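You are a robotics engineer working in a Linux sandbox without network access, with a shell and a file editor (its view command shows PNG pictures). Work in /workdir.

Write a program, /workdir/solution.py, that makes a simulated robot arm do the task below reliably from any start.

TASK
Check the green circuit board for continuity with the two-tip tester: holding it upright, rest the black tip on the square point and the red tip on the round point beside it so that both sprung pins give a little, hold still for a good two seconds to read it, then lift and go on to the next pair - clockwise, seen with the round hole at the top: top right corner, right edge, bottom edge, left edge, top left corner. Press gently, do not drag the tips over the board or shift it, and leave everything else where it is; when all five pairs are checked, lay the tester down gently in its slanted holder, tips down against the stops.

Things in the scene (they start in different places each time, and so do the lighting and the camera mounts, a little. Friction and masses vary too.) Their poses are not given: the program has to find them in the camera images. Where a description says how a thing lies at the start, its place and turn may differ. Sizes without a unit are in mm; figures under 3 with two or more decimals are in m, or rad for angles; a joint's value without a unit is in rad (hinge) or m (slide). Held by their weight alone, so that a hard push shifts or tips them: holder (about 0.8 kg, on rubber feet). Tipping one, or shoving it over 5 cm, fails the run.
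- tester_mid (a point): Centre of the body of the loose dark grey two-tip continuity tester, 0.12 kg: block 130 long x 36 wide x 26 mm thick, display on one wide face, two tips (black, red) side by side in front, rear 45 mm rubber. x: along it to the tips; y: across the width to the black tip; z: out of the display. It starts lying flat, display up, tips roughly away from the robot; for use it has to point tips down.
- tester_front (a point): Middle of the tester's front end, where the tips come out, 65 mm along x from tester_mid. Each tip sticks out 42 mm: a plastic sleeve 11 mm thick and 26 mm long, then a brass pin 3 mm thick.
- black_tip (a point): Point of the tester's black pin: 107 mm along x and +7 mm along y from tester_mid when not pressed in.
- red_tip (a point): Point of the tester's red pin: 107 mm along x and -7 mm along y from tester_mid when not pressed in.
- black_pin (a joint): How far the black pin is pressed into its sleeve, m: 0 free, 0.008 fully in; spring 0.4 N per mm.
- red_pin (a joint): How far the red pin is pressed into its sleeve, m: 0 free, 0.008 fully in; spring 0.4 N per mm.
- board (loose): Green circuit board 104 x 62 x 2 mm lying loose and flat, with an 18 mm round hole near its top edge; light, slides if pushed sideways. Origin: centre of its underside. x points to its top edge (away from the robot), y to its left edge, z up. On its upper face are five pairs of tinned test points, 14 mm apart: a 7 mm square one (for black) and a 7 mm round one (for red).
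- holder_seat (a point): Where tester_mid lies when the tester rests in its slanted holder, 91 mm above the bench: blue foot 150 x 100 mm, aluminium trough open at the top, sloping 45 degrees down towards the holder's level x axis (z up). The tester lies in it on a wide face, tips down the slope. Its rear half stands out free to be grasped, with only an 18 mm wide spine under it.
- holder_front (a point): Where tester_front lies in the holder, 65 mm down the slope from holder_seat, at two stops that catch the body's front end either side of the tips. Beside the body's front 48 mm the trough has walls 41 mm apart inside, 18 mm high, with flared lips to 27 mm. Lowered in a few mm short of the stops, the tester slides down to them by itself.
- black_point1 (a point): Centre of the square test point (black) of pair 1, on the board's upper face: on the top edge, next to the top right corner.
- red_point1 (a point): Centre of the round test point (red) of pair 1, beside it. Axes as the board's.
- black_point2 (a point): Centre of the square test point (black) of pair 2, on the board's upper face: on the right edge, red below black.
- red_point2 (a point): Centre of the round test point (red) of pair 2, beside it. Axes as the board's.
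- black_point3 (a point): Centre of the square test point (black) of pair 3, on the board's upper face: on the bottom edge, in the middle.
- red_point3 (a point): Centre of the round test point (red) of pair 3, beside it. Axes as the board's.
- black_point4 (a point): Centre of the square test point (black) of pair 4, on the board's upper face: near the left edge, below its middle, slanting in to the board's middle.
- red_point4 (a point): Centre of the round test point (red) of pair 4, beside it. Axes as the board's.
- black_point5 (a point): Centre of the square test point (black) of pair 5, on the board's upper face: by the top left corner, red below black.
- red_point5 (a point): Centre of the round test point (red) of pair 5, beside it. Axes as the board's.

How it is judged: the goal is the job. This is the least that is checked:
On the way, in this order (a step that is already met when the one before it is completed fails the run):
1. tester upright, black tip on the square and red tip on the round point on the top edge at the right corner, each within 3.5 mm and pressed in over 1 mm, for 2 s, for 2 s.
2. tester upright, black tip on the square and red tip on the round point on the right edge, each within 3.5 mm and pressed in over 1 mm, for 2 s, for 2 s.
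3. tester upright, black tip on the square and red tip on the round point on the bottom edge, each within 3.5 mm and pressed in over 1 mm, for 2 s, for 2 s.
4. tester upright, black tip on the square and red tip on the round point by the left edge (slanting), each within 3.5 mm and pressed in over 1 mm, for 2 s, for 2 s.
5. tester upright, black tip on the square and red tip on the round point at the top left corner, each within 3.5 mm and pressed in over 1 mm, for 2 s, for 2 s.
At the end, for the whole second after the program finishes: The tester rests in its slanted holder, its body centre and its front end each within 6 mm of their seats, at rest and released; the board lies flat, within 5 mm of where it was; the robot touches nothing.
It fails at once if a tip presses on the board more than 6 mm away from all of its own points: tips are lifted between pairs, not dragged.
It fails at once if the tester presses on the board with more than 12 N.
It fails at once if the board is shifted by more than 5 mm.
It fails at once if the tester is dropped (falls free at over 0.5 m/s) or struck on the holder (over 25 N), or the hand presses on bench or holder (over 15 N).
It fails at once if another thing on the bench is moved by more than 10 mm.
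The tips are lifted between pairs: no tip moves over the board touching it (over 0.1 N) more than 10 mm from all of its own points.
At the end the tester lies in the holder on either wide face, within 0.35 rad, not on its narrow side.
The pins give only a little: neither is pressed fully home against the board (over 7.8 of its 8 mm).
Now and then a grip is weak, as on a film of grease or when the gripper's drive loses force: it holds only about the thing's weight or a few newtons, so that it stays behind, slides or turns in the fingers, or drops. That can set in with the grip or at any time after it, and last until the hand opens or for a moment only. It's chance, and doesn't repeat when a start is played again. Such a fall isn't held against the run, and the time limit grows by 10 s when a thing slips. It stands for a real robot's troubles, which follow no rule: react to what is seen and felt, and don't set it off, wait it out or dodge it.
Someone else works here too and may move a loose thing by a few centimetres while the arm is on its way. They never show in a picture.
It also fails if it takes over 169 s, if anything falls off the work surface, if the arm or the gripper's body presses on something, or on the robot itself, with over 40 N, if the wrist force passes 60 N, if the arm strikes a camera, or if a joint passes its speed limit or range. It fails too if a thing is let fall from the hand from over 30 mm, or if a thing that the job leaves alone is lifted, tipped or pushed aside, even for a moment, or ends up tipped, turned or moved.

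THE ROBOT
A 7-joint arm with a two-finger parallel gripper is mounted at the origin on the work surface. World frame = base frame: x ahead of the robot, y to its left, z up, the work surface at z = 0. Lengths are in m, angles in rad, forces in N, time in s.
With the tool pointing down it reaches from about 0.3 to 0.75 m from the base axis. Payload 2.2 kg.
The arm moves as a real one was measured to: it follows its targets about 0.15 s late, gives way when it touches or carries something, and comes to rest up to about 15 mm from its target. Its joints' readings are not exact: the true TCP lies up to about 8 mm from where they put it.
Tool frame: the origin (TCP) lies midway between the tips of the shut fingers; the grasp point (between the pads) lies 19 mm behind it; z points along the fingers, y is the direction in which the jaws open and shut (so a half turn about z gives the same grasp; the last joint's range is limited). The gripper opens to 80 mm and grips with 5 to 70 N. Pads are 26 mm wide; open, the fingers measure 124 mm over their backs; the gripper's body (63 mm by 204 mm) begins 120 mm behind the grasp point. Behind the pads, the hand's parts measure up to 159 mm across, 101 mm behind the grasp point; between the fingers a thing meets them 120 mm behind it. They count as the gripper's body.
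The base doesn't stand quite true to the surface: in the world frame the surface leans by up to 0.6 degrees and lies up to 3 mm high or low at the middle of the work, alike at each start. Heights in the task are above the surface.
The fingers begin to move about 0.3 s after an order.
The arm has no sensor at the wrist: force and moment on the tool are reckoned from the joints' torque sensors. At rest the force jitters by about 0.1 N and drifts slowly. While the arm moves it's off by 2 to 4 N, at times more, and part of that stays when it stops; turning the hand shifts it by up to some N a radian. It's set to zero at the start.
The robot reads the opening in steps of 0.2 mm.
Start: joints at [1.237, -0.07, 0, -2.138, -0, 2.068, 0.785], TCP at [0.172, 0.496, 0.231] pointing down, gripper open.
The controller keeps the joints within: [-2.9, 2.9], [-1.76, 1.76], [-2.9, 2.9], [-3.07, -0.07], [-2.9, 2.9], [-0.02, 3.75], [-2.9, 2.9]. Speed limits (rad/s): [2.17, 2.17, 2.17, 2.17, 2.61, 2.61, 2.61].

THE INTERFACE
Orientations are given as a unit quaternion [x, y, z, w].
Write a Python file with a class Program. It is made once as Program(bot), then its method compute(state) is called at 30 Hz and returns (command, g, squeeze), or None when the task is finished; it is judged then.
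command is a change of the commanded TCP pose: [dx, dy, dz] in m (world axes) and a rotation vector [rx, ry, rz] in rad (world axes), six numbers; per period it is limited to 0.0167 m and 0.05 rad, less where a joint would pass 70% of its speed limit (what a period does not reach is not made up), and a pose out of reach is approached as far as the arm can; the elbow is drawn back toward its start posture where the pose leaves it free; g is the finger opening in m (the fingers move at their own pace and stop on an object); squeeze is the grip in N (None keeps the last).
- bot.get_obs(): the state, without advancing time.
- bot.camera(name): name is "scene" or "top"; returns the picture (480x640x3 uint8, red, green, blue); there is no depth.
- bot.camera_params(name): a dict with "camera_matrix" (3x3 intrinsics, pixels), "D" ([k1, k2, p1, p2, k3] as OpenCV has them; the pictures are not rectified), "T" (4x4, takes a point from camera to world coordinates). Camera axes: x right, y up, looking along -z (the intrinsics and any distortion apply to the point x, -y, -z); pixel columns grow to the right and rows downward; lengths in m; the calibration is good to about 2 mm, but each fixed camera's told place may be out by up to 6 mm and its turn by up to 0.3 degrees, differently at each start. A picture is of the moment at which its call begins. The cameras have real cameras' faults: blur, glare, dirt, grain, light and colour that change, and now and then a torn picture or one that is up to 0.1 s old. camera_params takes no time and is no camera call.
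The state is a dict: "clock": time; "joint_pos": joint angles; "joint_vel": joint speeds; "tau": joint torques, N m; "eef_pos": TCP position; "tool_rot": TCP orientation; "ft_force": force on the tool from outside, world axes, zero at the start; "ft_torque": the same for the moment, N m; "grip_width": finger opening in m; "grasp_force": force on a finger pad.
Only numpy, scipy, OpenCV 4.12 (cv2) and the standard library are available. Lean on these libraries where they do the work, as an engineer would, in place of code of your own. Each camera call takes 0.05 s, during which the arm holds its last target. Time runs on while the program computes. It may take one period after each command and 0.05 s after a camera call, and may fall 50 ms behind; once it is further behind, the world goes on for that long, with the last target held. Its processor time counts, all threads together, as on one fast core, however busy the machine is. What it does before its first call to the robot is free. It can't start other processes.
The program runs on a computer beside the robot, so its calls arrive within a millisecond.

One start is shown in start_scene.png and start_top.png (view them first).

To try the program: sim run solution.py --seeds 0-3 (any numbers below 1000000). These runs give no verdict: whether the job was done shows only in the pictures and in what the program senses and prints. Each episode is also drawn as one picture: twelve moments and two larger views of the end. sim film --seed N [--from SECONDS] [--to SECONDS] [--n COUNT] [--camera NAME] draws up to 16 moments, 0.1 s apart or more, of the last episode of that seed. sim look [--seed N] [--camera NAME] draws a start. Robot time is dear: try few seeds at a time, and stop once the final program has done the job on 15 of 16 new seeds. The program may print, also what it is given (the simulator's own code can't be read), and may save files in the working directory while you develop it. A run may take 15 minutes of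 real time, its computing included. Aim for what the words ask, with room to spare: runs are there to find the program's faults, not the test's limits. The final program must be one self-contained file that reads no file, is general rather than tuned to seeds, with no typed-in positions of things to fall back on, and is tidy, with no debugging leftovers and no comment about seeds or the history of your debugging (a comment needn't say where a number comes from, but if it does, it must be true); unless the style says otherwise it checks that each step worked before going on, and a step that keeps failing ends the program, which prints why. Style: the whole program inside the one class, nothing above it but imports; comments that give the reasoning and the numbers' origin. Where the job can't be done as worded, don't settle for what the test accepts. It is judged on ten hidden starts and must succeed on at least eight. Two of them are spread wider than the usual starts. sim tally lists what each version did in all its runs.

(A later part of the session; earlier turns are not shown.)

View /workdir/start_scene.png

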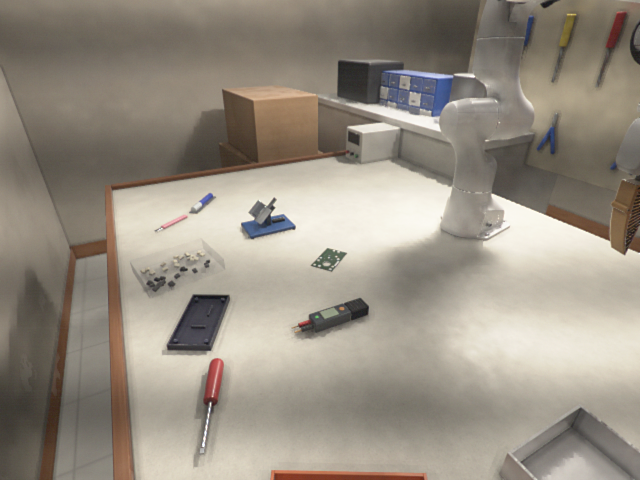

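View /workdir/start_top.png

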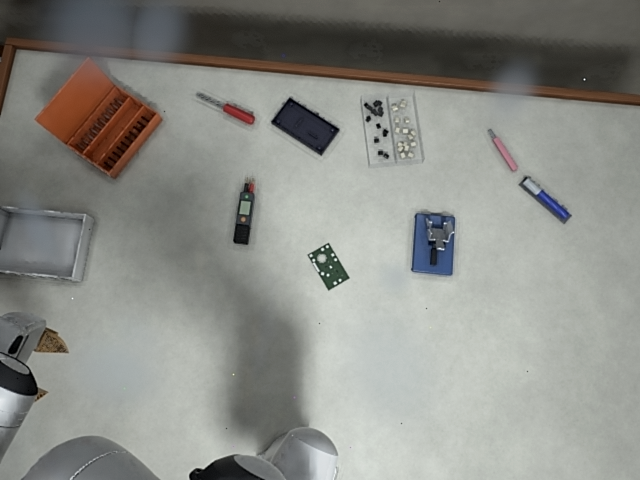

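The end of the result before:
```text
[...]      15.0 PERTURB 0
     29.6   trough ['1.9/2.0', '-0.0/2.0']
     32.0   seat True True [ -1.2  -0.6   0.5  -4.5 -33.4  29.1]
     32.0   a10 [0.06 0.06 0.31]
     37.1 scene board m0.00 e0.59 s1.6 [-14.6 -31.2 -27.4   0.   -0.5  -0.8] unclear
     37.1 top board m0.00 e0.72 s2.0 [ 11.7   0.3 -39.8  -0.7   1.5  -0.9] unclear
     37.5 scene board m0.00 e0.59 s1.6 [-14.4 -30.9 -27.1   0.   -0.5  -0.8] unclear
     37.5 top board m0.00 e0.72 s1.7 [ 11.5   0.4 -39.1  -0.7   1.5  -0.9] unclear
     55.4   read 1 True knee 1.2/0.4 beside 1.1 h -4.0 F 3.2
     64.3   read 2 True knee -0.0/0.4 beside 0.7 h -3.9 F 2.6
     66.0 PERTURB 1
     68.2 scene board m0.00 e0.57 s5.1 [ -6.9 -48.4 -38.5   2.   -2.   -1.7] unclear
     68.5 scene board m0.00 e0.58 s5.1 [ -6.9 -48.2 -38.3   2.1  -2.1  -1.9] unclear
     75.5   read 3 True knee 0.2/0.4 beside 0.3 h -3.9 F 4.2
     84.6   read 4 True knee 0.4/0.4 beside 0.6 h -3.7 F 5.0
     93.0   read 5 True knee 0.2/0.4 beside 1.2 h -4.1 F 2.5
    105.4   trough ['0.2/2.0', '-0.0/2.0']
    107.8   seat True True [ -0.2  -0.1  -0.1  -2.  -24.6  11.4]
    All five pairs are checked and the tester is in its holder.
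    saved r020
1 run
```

```bash
cd /workdir && sim run solution.py --seeds 100-103
```

```text
seed 100: ran (97.5 s, 4.8 s of it while the program computed)
  peaks (forces smoothed over 0.04 s; joint_speed as a share of its limit): {'wrist_N': 5.18, 'joint_speed': 0.56}
  printed:
    All five pairs are checked and the tester is in its holder.
seed 101: ran (93.38 s, 4.45 s of it while the program computed)
  peaks (forces smoothed over 0.04 s; joint_speed as a share of its limit): {'wrist_N': 5.09, 'joint_speed': 0.56}
  printed:
    All five pairs are checked and the tester is in its holder.
seed 102: ran (96.75 s, 4.42 s of it while the program computed)
  peaks (forces smoothed over 0.04 s; joint_speed as a share of its limit): {'wrist_N': 5.03, 'joint_speed': 0.54}; upsets: ['tester was moved 26 mm at 4.2 s']
  printed:
    All five pairs are checked and the tester is in its holder.
seed 103: ran (98.25 s, 5.05 s of it while the program computed)
  peaks (forces smoothed over 0.04 s; joint_speed as a share of its limit): {'wrist_N': 3.02, 'joint_speed': 0.68}; upsets: ['tester was moved 18 mm at 5.8 s']
  printed:
    All five pairs are checked and the tester is in its holder.
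seed 100 drawn, picture: /workdir/pics/film_41_100.png
seed 101 drawn, picture: /workdir/pics/film_41_101.png
seed 102 drawn, picture: /workdir/pics/film_41_102.png
seed 103 drawn, picture: /workdir/pics/film_41_103.png
4 run
```

View /workdir/pics/film_41_102.png

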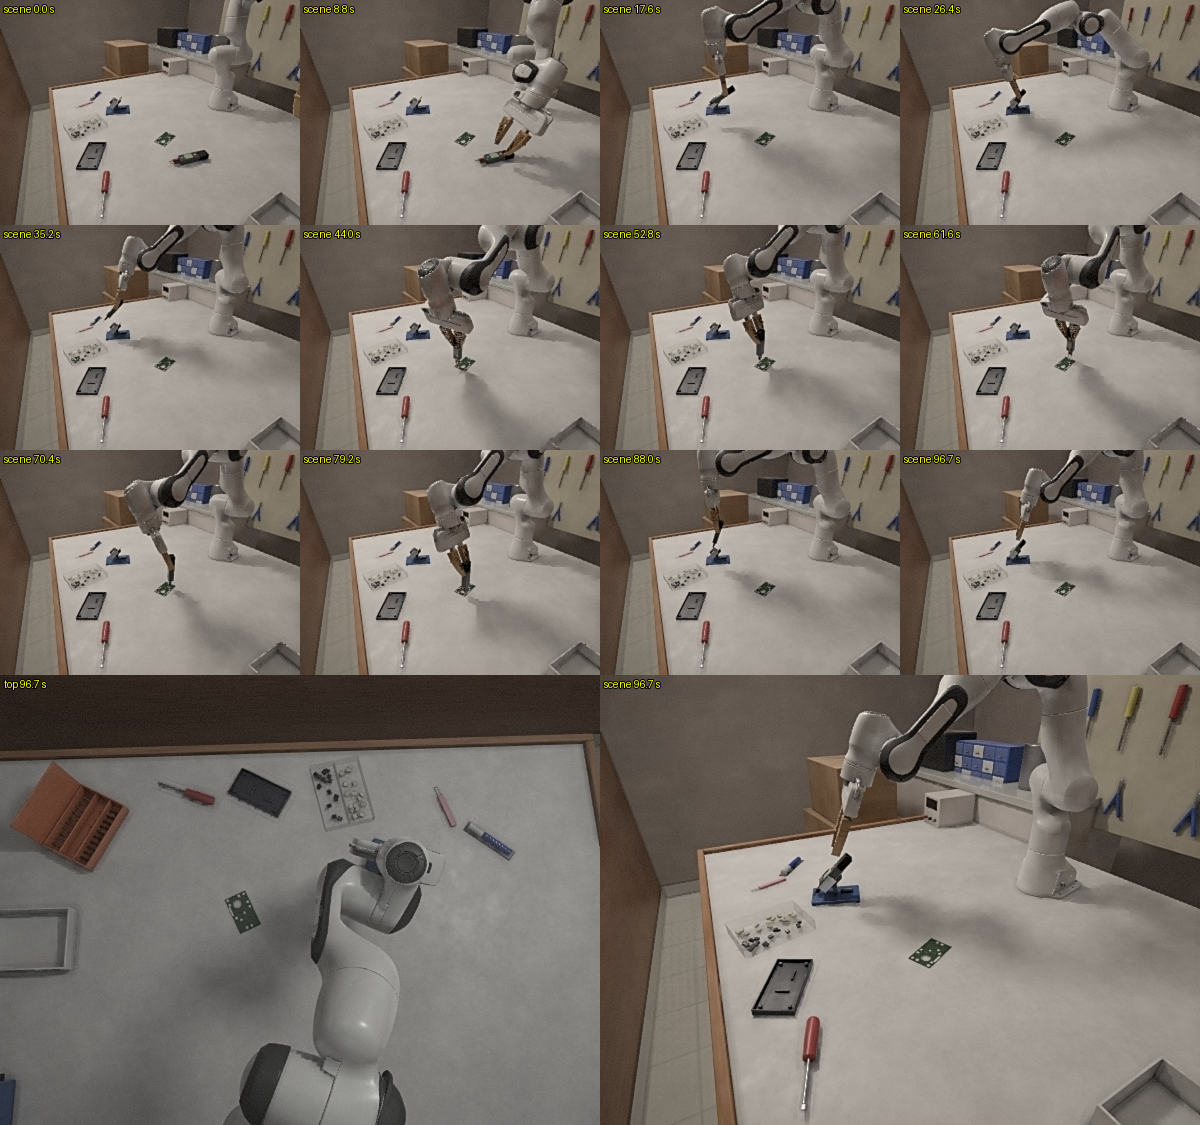

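```bash
cd /workdir && sim run solution.py --seeds 104-107 | grep -v "drawn\|printed"
```

```text
seed 104: ran (97.82 s, 4.33 s of it while the program computed)
  peaks (forces smoothed over 0.04 s; joint_speed as a share of its limit): {'wrist_N': 4.43, 'joint_speed': 0.69}
    All five pairs are checked and the tester is in its holder.
seed 105: ran (103.59 s, 4.81 s of it while the program computed)
  peaks (forces smoothed over 0.04 s; joint_speed as a share of its limit): {'wrist_N': 4.5, 'joint_speed': 0.46}; upsets: ['tester was moved 29 mm at 4.5 s']
    All five pairs are checked and the tester is in its holder.
seed 106: ran (94.77 s, 4.47 s of it while the program computed)
  peaks (forces smoothed over 0.04 s; joint_speed as a share of its limit): {'wrist_N': 4.53, 'joint_speed': 0.52}
    All five pairs are checked and the tester is in its holder.
seed 107: ran (104.51 s, 5.03 s of it while the program computed)
  peaks (forces smoothed over 0.04 s; joint_speed as a share of its limit): {'wrist_N': 4.56, 'joint_speed': 0.61}
    All five pairs are checked and the tester is in its holder.
4 run
```

```bash
cd /workdir && sim run solution.py --seeds 108-111 | grep -v "drawn\|printed"
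```

```text
seed 108: ran (104.73 s, 4.45 s of it while the program computed)
  peaks (forces smoothed over 0.04 s; joint_speed as a share of its limit): {'wrist_N': 2.66, 'joint_speed': 0.63}; upsets: ['tester was moved 27 mm at 3.8 s']
    All five pairs are checked and the tester is in its holder.
seed 109: ran (100.77 s, 4.03 s of it while the program computed)
  peaks (forces smoothed over 0.04 s; joint_speed as a share of its limit): {'wrist_N': 9.42, 'joint_speed': 0.62}
    All five pairs are checked and the tester is in its holder.
seed 110: ran (99.49 s, 5.22 s of it while the program computed)
  peaks (forces smoothed over 0.04 s; joint_speed as a share of its limit): {'wrist_N': 7.83, 'joint_speed': 0.58}
    All five pairs are checked and the tester is in its holder.
seed 111: ran (93.87 s, 4.93 s of it while the program computed)
  peaks (forces smoothed over 0.04 s; joint_speed as a share of its limit): {'wrist_N': 6.27, 'joint_speed': 0.47}
    All five pairs are checked and the tester is in its holder.
4 run
```

```bash
cd /workdir && sim run solution.py --seeds 112-115 | grep -v "printed"
```

```text
seed 112: ran (103.35 s, 4.9 s of it while the program computed)
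  peaks (forces smoothed over 0.04 s; joint_speed as a share of its limit): {'wrist_N': 3.75, 'joint_speed': 0.53}
    All five pairs are checked and the tester is in its holder.
seed 113: ran (91.72 s, 4.52 s of it while the program computed)
  peaks (forces smoothed over 0.04 s; joint_speed as a share of its limit): {'wrist_N': 3.8, 'joint_speed': 0.58}
    All five pairs are checked and the tester is in its holder.
seed 114: ran (102.92 s, 4.33 s of it while the program computed)
  peaks (forces smoothed over 0.04 s; joint_speed as a share of its limit): {'wrist_N': 6.11, 'joint_speed': 0.63}
    All five pairs are checked and the tester is in its holder.
seed 115: ran (93.92 s, 3.82 s of it while the program computed)
  peaks (forces smoothed over 0.04 s; joint_speed as a share of its limit): {'wrist_N': 4.6, 'joint_speed': 0.65}
    All five pairs are checked and the tester is in its holder.
seed 112 drawn, picture: /workdir/pics/film_53_112.png
seed 113 drawn, picture: /workdir/pics/film_53_113.png
seed 114 drawn, picture: /workdir/pics/film_53_114.png
seed 115 drawn, picture: /workdir/pics/film_53_115.png
4 run
```

```bash
cd /workdir && python3 - <<'E'
import cv2,glob,numpy as np
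T=[]
for s in range(100,116):
    im=cv2.imread(sorted(glob.glob(f'pics/film_*_{s}.png'))[-1])[675:,600:]
    h=im.astype(int);m=((h[...,0]-h[...,2]>25)&(h[...,0]-h[...,1]>15)).astype('u1');m[:165]=0
    n,l,st,c=cv2.connectedComponentsWithStats(cv2.dilate(m,np.ones((7,7))));k=1+st[1:,4].argmax();x,y=c[k]
    t=cv2.resize(cv2.getRectSubPix(im,(130,130),(float(x),float(y-30))),None,fx=2.5,fy=2.5,interpolation=cv2.INTER_CUBIC)
    cv2.putText(t,str(s),(5,20),0,.7,(0,255,255),2);T.append(t)
cv2.imwrite('z.png',np.vstack([np.hstack(T[i:i+4]) for i in range(0,16,4)]))
E
sim tally | tail -4; sim film --seed 109 --from 42 --to 86 --n 16
```

View /workdir/z.png

```text
version 10, dev.py: 2 runs, on seeds 20-21; peak wrist force 8 N, highest fall 98 mm, largest shift of a thing to be left alone 0 mm
version 11, dev.py: 2 runs, on seeds 22-23; peak wrist force 6 N, highest fall 94 mm, largest shift of a thing to be left alone 0 mm
version 12, dev.py: 1 runs, on seeds 17; peak wrist force 4 N, highest fall 0 mm, largest shift of a thing to be left alone 0 mm
version 13, solution.py as it stands: 16 runs, on seeds 100-115; peak wrist force 9 N, highest fall 0 mm, largest shift of a thing to be left alone 0 mm
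picture: /workdir/pics/part_1_109.png
```

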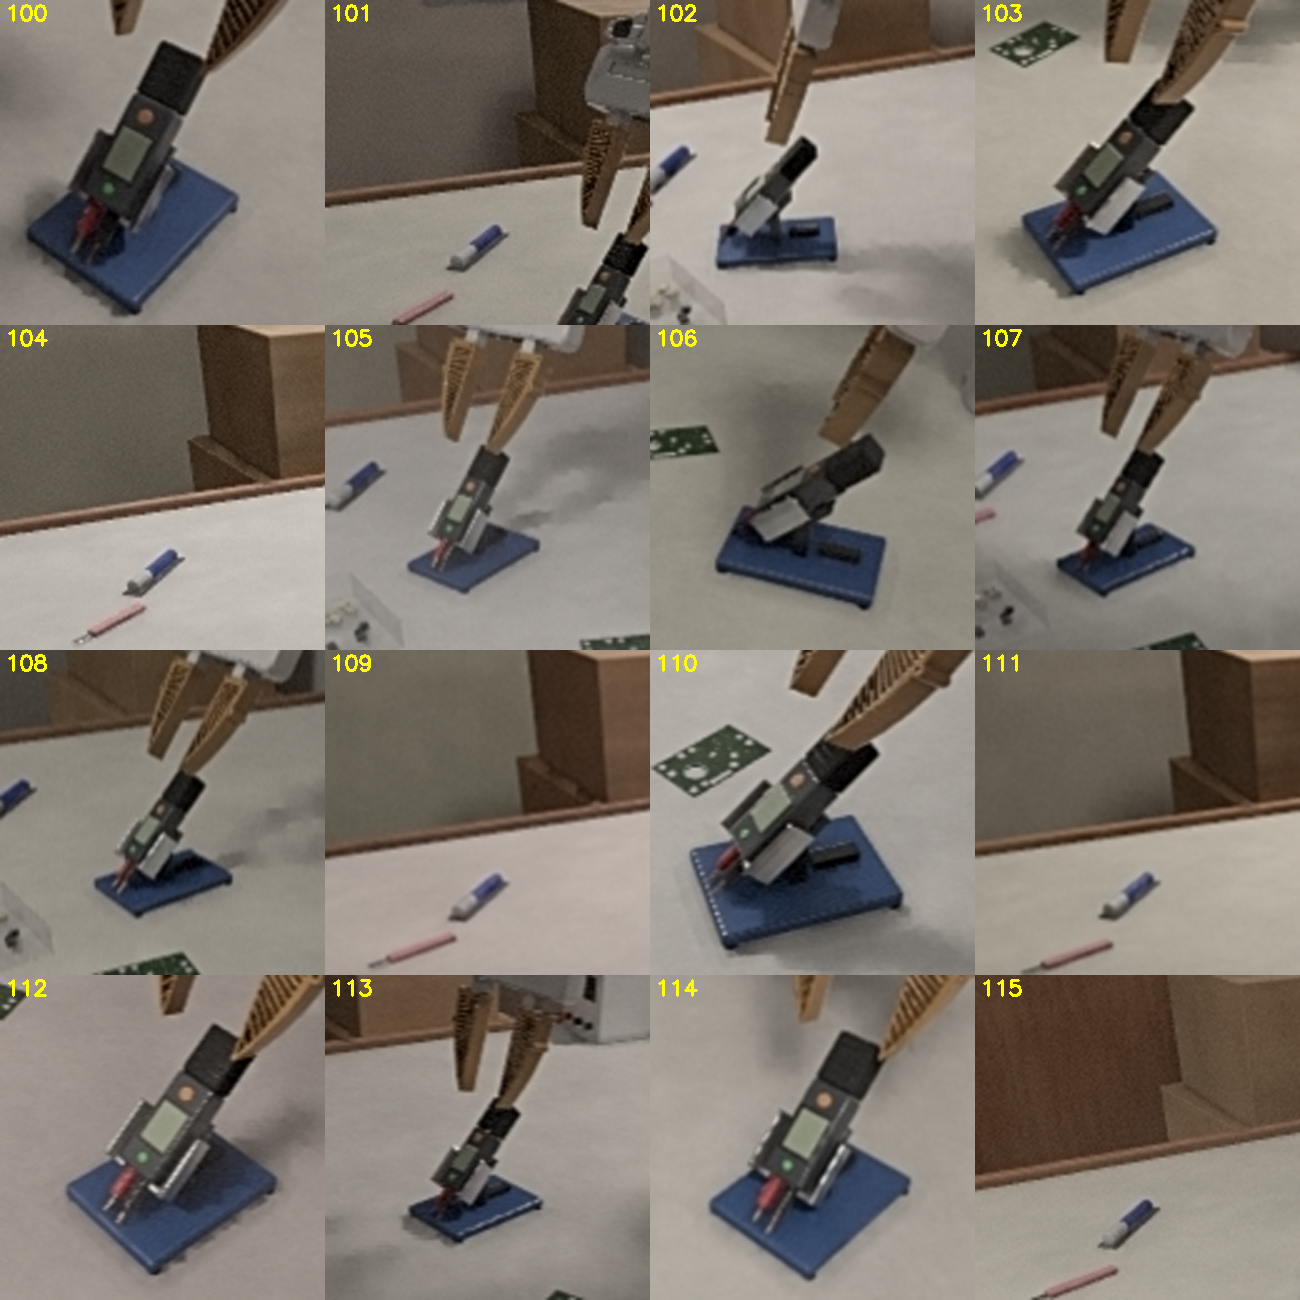

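```bash
cd /workdir && python3 - <<'E'
import cv2,glob,numpy as np
T=[]
for s in (101,104,109,111,115):
    t=cv2.imread(sorted(glob.glob(f'pics/film_*_{s}.png'))[-1])[675:,600:].copy()
    cv2.putText(t,str(s),(5,50),0,.8,(0,255,255),2);T.append(t)
T.append(T[0]*0)
cv2.imwrite('z.png',np.vstack([np.hstack(T[i:i+2]) for i in range(0,6,2)]))
E
```

View /workdir/z.png

View /workdir/pics/part_1_109.png

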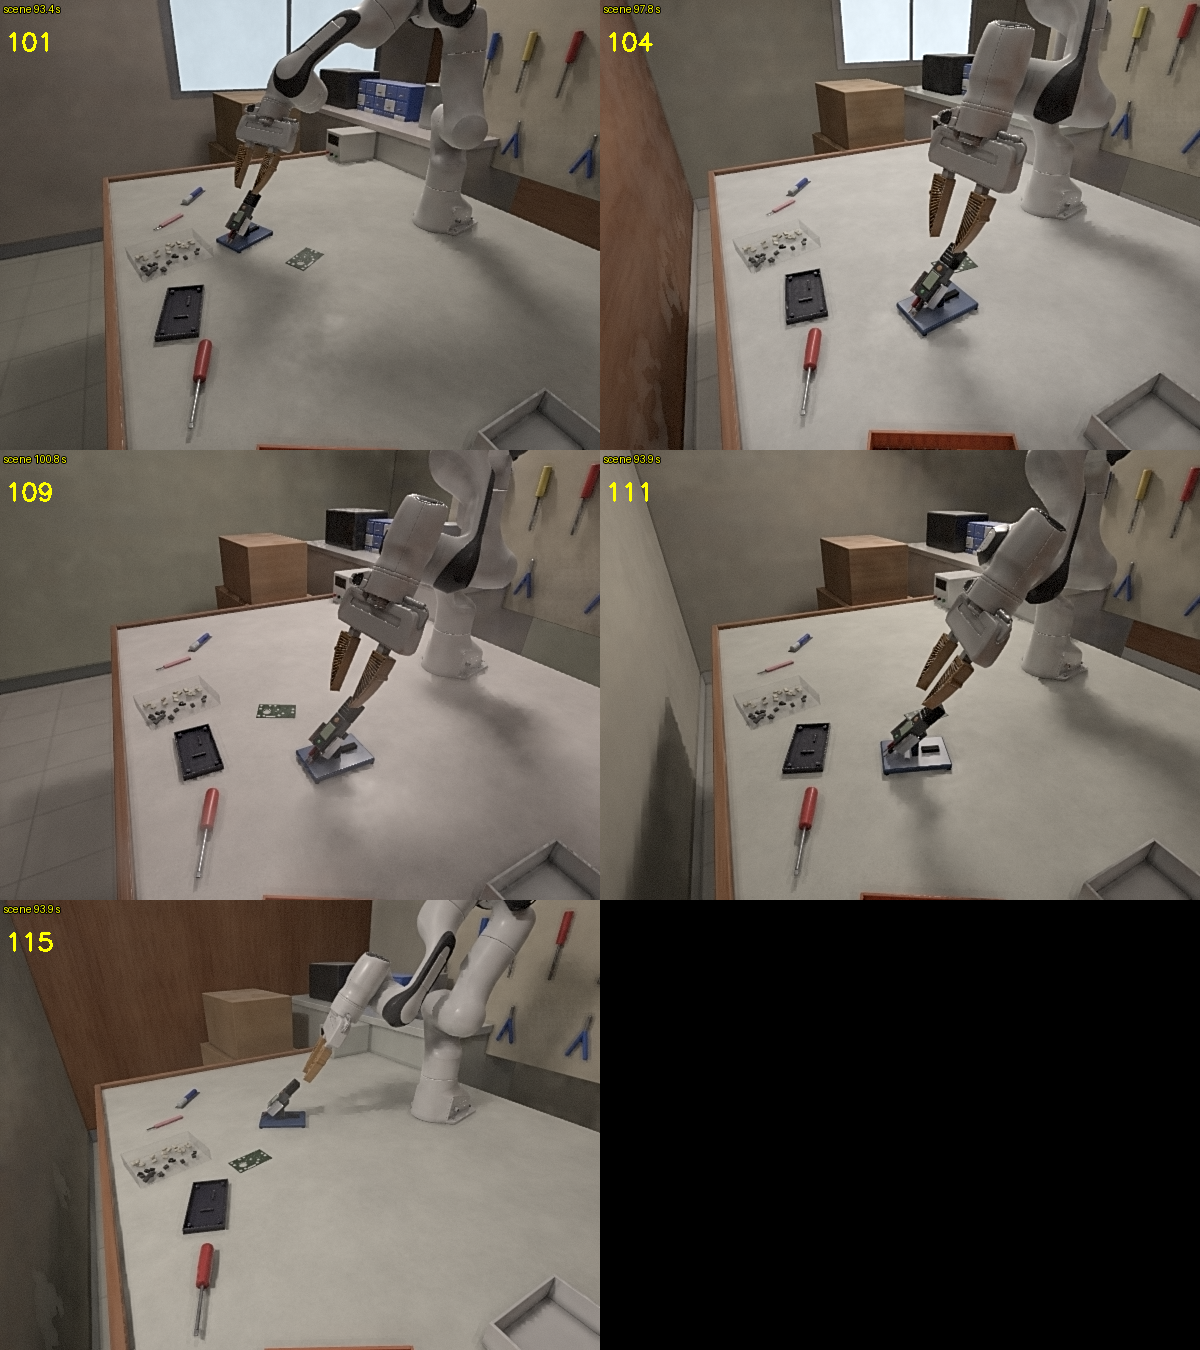

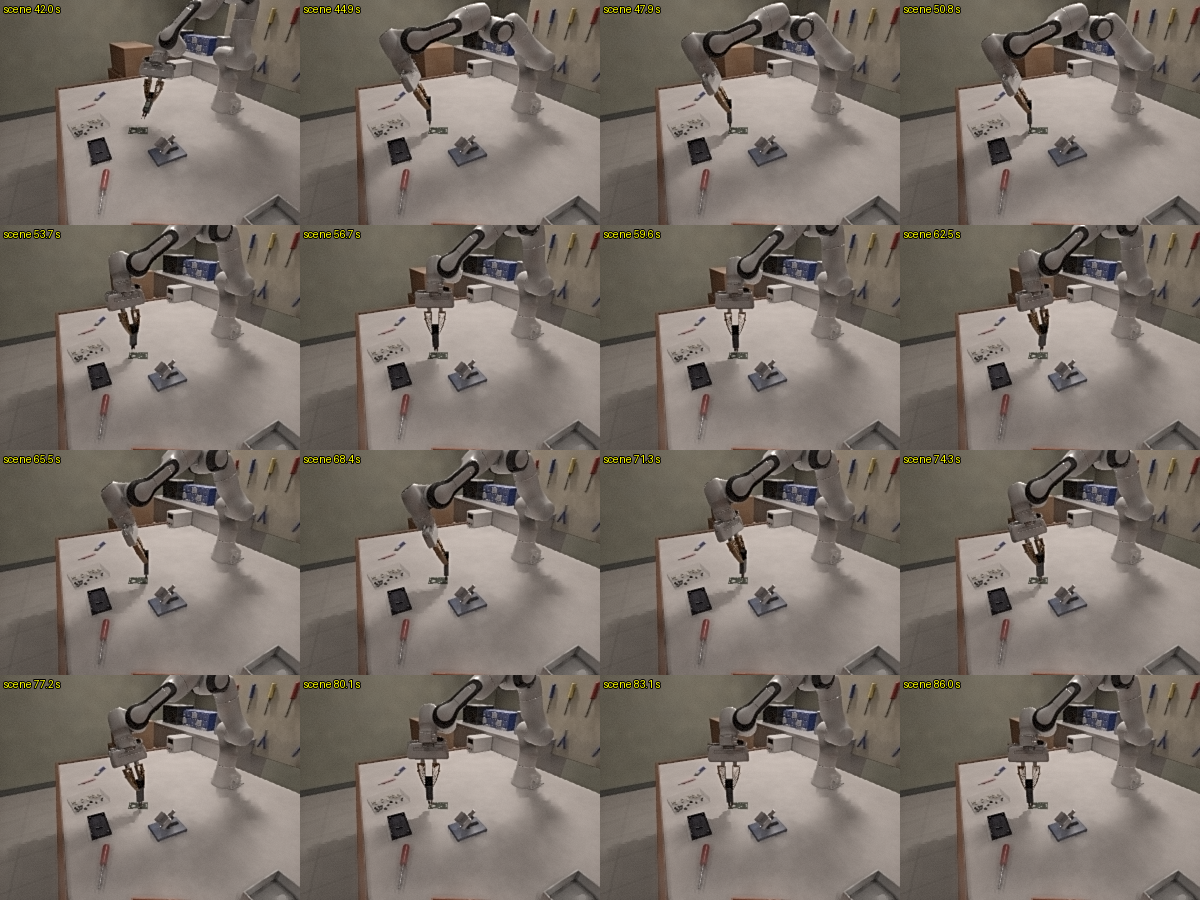

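```bash
cd /workdir && cp $(ls pics/film_*_111.png | tail -1) z.png; head -5 solution.py; grep -c "^[^ ]" solution.py; grep -n "open(\|print(" solution.py
```

View /workdir/z.png

```text
from collections import deque

import cv2
import numpy as np

4
118:            print(f"Stopped after {self.checked} of 5 pairs: {why}")
1225:                print("All five pairs are checked and the tester is in its holder.")
1228:                print(f"At {self.state['clock']:.0f} s: {mishap}.")
```

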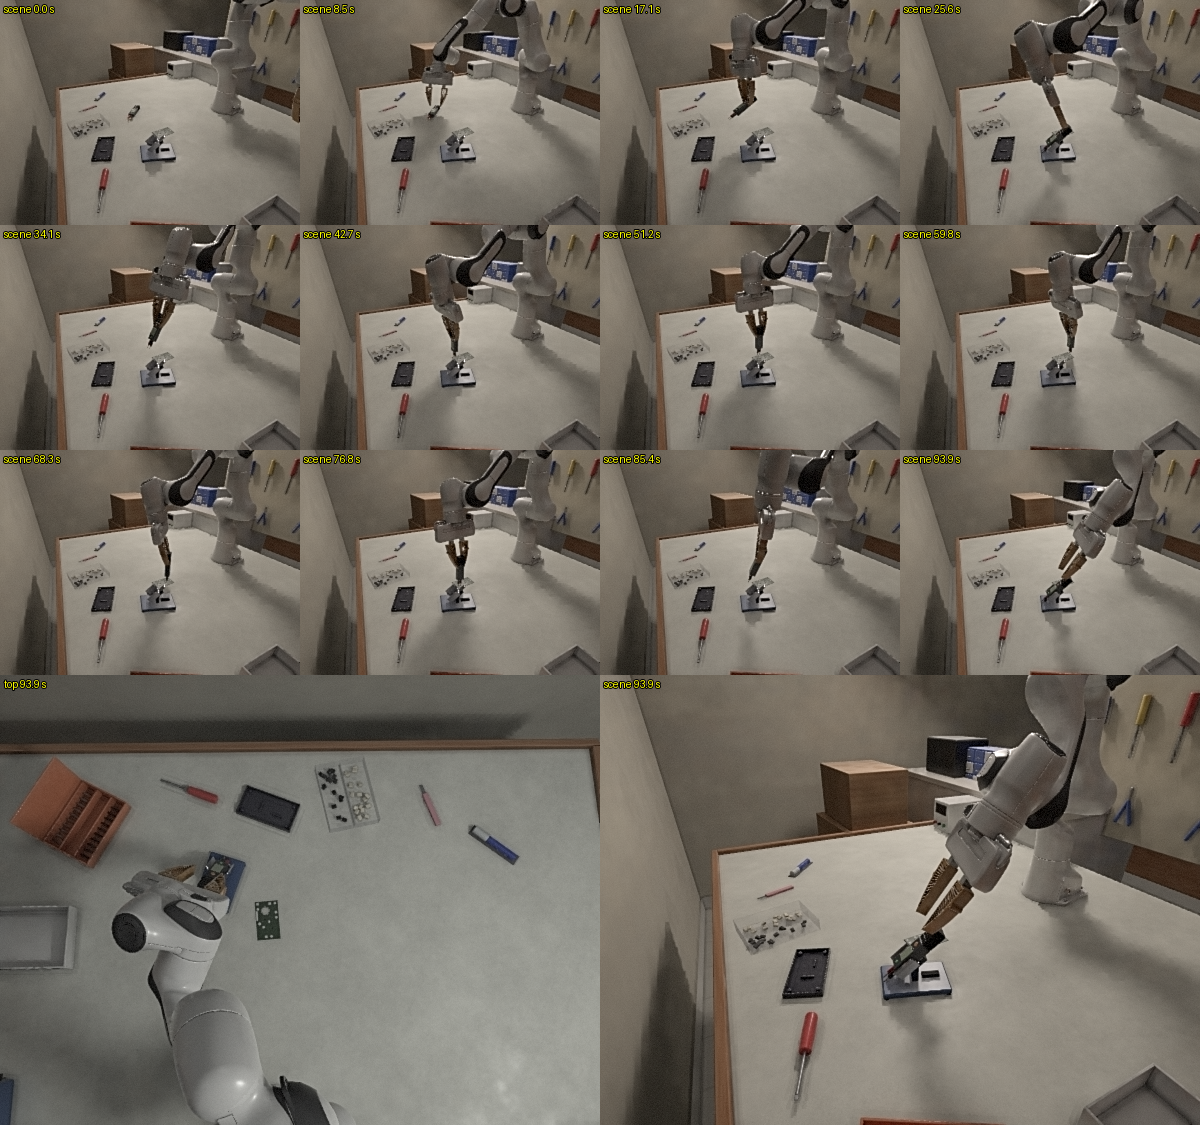

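```bash
cd /workdir && cat solution.py dev_tail.py > dev.py; cat >> dev.py <<'E'
VERBOSE=True
_r=Program.read
def rd(s,pair):
    H=np.array([s.coordinate('board',a,s.to_tips[:3,3]) for a in range(3)]);s.say('  sigma xyz',np.round(np.sqrt(np.diag(H@s.P@H.T))*1000,2))
    return (yield from _r(s,pair))
Program.read=rd
E
sim run dev.py --seeds 111 | grep -v "drawn\|printed"; cat rep.py
```

```text
seed 111: ran (94.58 s, 4.8 s of it while the program computed)
  peaks (forces smoothed over 0.04 s; joint_speed as a share of its limit): {'wrist_N': 6.36, 'joint_speed': 0.47}
      0.5 top board m0.00 e0.97 s0.5 [ -2.6   0.2   8.   -0.    0.4 -52.2] seen
      0.5 scene board m0.00 e0.89 s1.5 [ 2.1 17.8  7.4 -2.5 -3.7 -6.8] seen
      0.5 top holder m0.00 e0.97 s3.1 [-6.2  0.8 16.8 38.1 32.6 33.8] seen
      0.5 scene holder m0.00 e0.84 s1.6 [ 2.   2.5  3.6 33.3 -7.2 -1.8] seen
      0.5 top tester m0.00 e0.97 s0.6 [-4.1 10.2 35.4  3.4 -1.1 -6.6] seen
      0.5 scene tester m0.00 e0.95 s0.9 [12.1  2.6  6.8 -2.1 -3.4 16.7] seen
      0.5 pick_from_bench w80.5 f0
      0.5   a66 [0.52 0.32]
      8.2 scene tester m0.00 e0.96 s0.6 [10.3  3.4  6.8 -2.8 -8.   2.8] seen
      8.2 top tester m0.00 e0.88 s0.9 [  0.9   2.8   3.9  -1.3  -0.7 -14.1] seen
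     13.1 scene tester m0.00 e0.97 s0.9 [14.7  8.5  8.6  4.4 -9.1 -4.2] seen
     13.1 top tester m0.00 e0.89 s0.3 [  0.4  -4.3 -17.2  -0.   -2.3  -3.9] seen
     13.1 lay_in_holder w33.9 f45
     13.6 scene holder m0.00 e0.82 s1.3 [ 0.6 -0.3  1.4 27.7 -5.3  3.6] seen
     13.6 top holder m0.00 e0.97 s2.2 [-3.3 -6.7 21.8 19.6 15.  11. ] seen
     19.1 scene tester m0.00 e1.00 s1.5 [ 6.  -7.3 -0.2 11.  13.   1.8] seen
     22.4   trough ['1.0/2.0', '-0.0/2.0']
     24.7 scene tester m0.00 e0.97 s2.4 [-2.4 -4.9 -0.1 27.5 -7.4 23.2] seen
     24.7   seat True True [-3.2 -0.9  1.3 14.8 -7.7 15.6]
     24.7 pick_from_holder w65.9 f0
     24.7   a15 [0.33 0.51 0.65]
     29.0 top board m0.00 e0.96 s0.3 [-0.6 -0.2  4.2 -0.5  0.3 -3.5] seen
     31.1 scene tester m0.00 e0.97 s1.3 [-0.1 -2.8 -1.  14.1 -1.7  4.2] seen
     31.1 top tester m0.00 e0.66 s0.9 [-18.9  -3.8  12.7  -0.7   2.5   3.2] unclear
     36.8 scene tester m0.00 e0.99 s3.0 [-0.   1.  -5.1 -1.2 -0.3 22.8] seen
     36.8 top tester m0.00 e0.98 s1.7 [ 3.5 -1.8 -6.1  3.5  3.2  2.4] seen
     40.4 scene board m0.00 e0.93 s1.0 [ 6.6 10.   8.1 -4.6 -5.7 -2.6] seen
     40.4 scene tester m0.00 e0.99 s0.8 [-0.7  1.7  2.3 -3.3  4.6  2.9] seen
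     40.8   sigma xyz [1.26 1.87 1.51]
     45.5 scene tester m0.00 e0.99 s1.5 [  8.  -10.9  -6.7   2.4  -6.9  14. ] seen
     45.5   read 1 True knee 1.4/0.4 beside 1.2 h -4.0 F 4.3
     49.6 scene board m0.00 e0.89 s1.0 [ 8.2 11.6  9.3 -5.8 -1.2 -2.5] seen
     49.6 scene tester m0.00 e1.00 s1.7 [  4.1  -4.2   8.1 -14.4   6.4   4.8] seen
     50.0   sigma xyz [1.05 1.34 0.81]
     54.5 scene tester m0.00 e1.00 s1.5 [  5.5  -5.2   8.4 -10.5  12.5   6.2] seen
     54.5   read 2 True knee -0.0/0.4 beside 0.2 h -3.9 F 3.3
     58.5 scene board m0.00 e0.80 s0.7 [ 1.3  2.2  2.2  2.5  2.3 -2.4] unclear
     58.6 scene board m0.00 e0.80 s0.6 [ 1.3  2.2  2.1  2.6  2.3 -1.8] seen
     58.6 scene tester m0.00 e1.00 s1.4 [ 3.  -5.3 -3.5  6.2 -9.6  5.8] seen
     59.0   sigma xyz [1.09 1.3  0.8 ]
     63.5 scene tester m0.00 e0.99 s1.1 [  3.8  -5.1  -4.3   2.7 -11.1   6.8] seen
     63.5   read 3 True knee 0.0/0.4 beside 0.2 h -4.0 F 4.1
     66.9 scene board m0.00 e0.88 s0.6 [ 4.8  7.2  5.9 -3.1 -2.8 -2.4] seen
     66.9 scene tester m0.00 e1.00 s0.6 [ 4.5 -7.2  1.3  0.8  4.7  4.2] seen
     67.3   sigma xyz [1.07 1.21 0.76]
     71.8 scene tester m0.00 e0.99 s1.0 [ 4.9 -8.1  1.9 -1.1  7.2  6.9] seen
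     71.8   read 4 True knee -0.1/0.4 beside 0.1 h -4.0 F 3.4
     75.7 scene board m0.00 e0.94 s0.9 [ 6.3  9.   7.4 -4.9 -4.   1.4] seen
     75.7 scene tester m0.00 e1.00 s0.9 [ 6.3 -5.   7.7 -2.5  4.  -5.3] seen
     76.1   sigma xyz [1.01 1.27 0.8 ]
     80.6 scene tester m0.00 e1.00 s1.0 [ 7.  -6.2  9.8 -6.7  4.8  1.5] seen
     80.6   read 5 True knee 0.0/0.4 beside 0.3 h -3.8 F 3.5
     82.3 lay_in_holder w34.1 f45
     82.5 scene holder m0.00 e0.86 s1.5 [-0.1 -2.9 -1.6 31.9 -8.8 -6.7] seen
     82.5 top holder m0.00 e0.92 s1.6 [ -5.6  -4.7  23.3  18.8   3.6 -25.5] seen
     87.6 scene tester m0.00 e0.99 s1.8 [ 1.  -2.  -3.2 12.8 -7.8 -1.3] seen
     87.6 top tester m0.00 e0.91 s2.7 [ 2.4 -2.8 -1.   3.4  1.8 -7.2] seen
     90.7   trough ['-1.1/2.0', '-0.0/2.0']
     92.7 scene tester m0.00 e0.97 s1.3 [  2.5  -7.   -3.9  21.9 -12.5   9.3] seen
     92.7 top tester m0.00 e0.72 s1.7 [-52.6 -16.1  36.4   4.1  11.7  -9.5] unclear
     92.7   seat True True [ -0.6  -0.2   0.3  12.1 -11.2   8.2]
    All five pairs are checked and the tester is in its holder.
    saved r021
1 run
import sys,time
from lib import *
from plot import plot
exec(open('solution.py').read())
np.set_printoptions(suppress=True,linewidth=200)
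def replay(k,cls=Program,hook=None):
    R=pickle.load(open('d/r%03d.pkl'%k,'rb'))
    class Bot:
        def camera_params(s,n):return dict(camera_matrix=R['lens'][n],T=R['mount'][n]@np.diag([1,-1,-1,1.]))
        def get_obs(s):return R['ev'][0][1]
    p=cls(Bot());im={}
    for e in R['ev']:
        p.sense(e[1]);r=None
        if e[0]=='pic': im[e[2]]=cv2.imread(e[3]).astype('f4')/160
        elif e[0]=='observe': r=p.observe(e[2][0],e[2][1],im[e[2][0]],*[x if x<1 else .025 for x in e[2][2:]],**e[3])
        elif e[0]=='keep_backdrop': p.keep_backdrop(e[2][0],im[e[2][0]])
        elif e[0]=='find_near': r=p.find_near(e[2][0],{c:im[c] for c in('scene','top')},*e[2][1:])
        elif e[0]=='note_touch':p.note_felt(p.coordinate('board',2,p.to_tips[:3,3]),-e[2][0],.0005 if abs(e[2][0])<.002 else 1)
        else: getattr(p,e[0])(*e[2],**e[3])
        if e[0]=='observe':r={'seen':True,'hidden':None}.get(r,False)
        if hook:hook(p,e,im,r)
    return p,R
def tile(p,cam,name,img,r,size=300):
    C=p.seen_from(cam,name);K=p.lens[cam];b=p.window(name,C,K,8);c=(b[:2]+b[2:])//2;h=max(b[2:]-b[:2])//2;c=np.clip(c,h,(640-h,480-h));b=np.r_[c-h,c+h]
    f=int(np.ceil(size/2/h));t=cv2.resize(np.clip(img[b[1]:b[3],b[0]:b[2]]*190,0,255).astype('u1'),None,fx=f,fy=f,interpolation=cv2.INTER_CUBIC)
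    l,n=p.raster(name,C,K,b,f);m=(l>=0).astype('u1');t[(m>0)&(cv2.erode(m,np.ones((3,3)))==0)]=(0,255,0) if r else (255,0,0)
    hd=cv2.resize(p.hidden(cam,name,b,cv2.resize(n,(2*h,2*h))).astype('u1')&(p.arm_mask(cam)[b[1]:b[3],b[0]:b[2]]),None,fx=f,fy=f,interpolation=0);t[(hd>0)&(cv2.erode(hd,np.ones((3,3)))==0)]=(0,0,255)
    t=cv2.resize(t,(size,size),interpolation=cv2.INTER_AREA)[...,::-1].copy();cv2.putText(t,'%.1f %s'%(p.state['clock'],r),(3,14),0,.5,(255,0,255));return t
def sheet(o,name='z.png',n=6):
    o=o+[o[0]*0]*(-len(o)%n);cv2.imwrite(name,np.vstack([np.hstack(o[i:i+n]) for i in range(0,len(o),n)]))
if __name__=='__main__':
    o=[];t0,t1=(float(x) for x in (sys.argv[2:4] or (0,999)))
    def hook(p,e,im,r):
        if e[0] in('observe','find_near') and r is not None and t0<=e[1]['clock']<=t1:
            cam,name=e[2][:2] if e[0]=='observe' else ('scene',e[2][0])
            if name=='tester' or not r:o.append(tile(p,cam,name,im[cam],r))
    p,R=replay(int(sys.argv[1]),hook=hook);sheet(o[:36]);print(np.round(p.x*1000,1))
```

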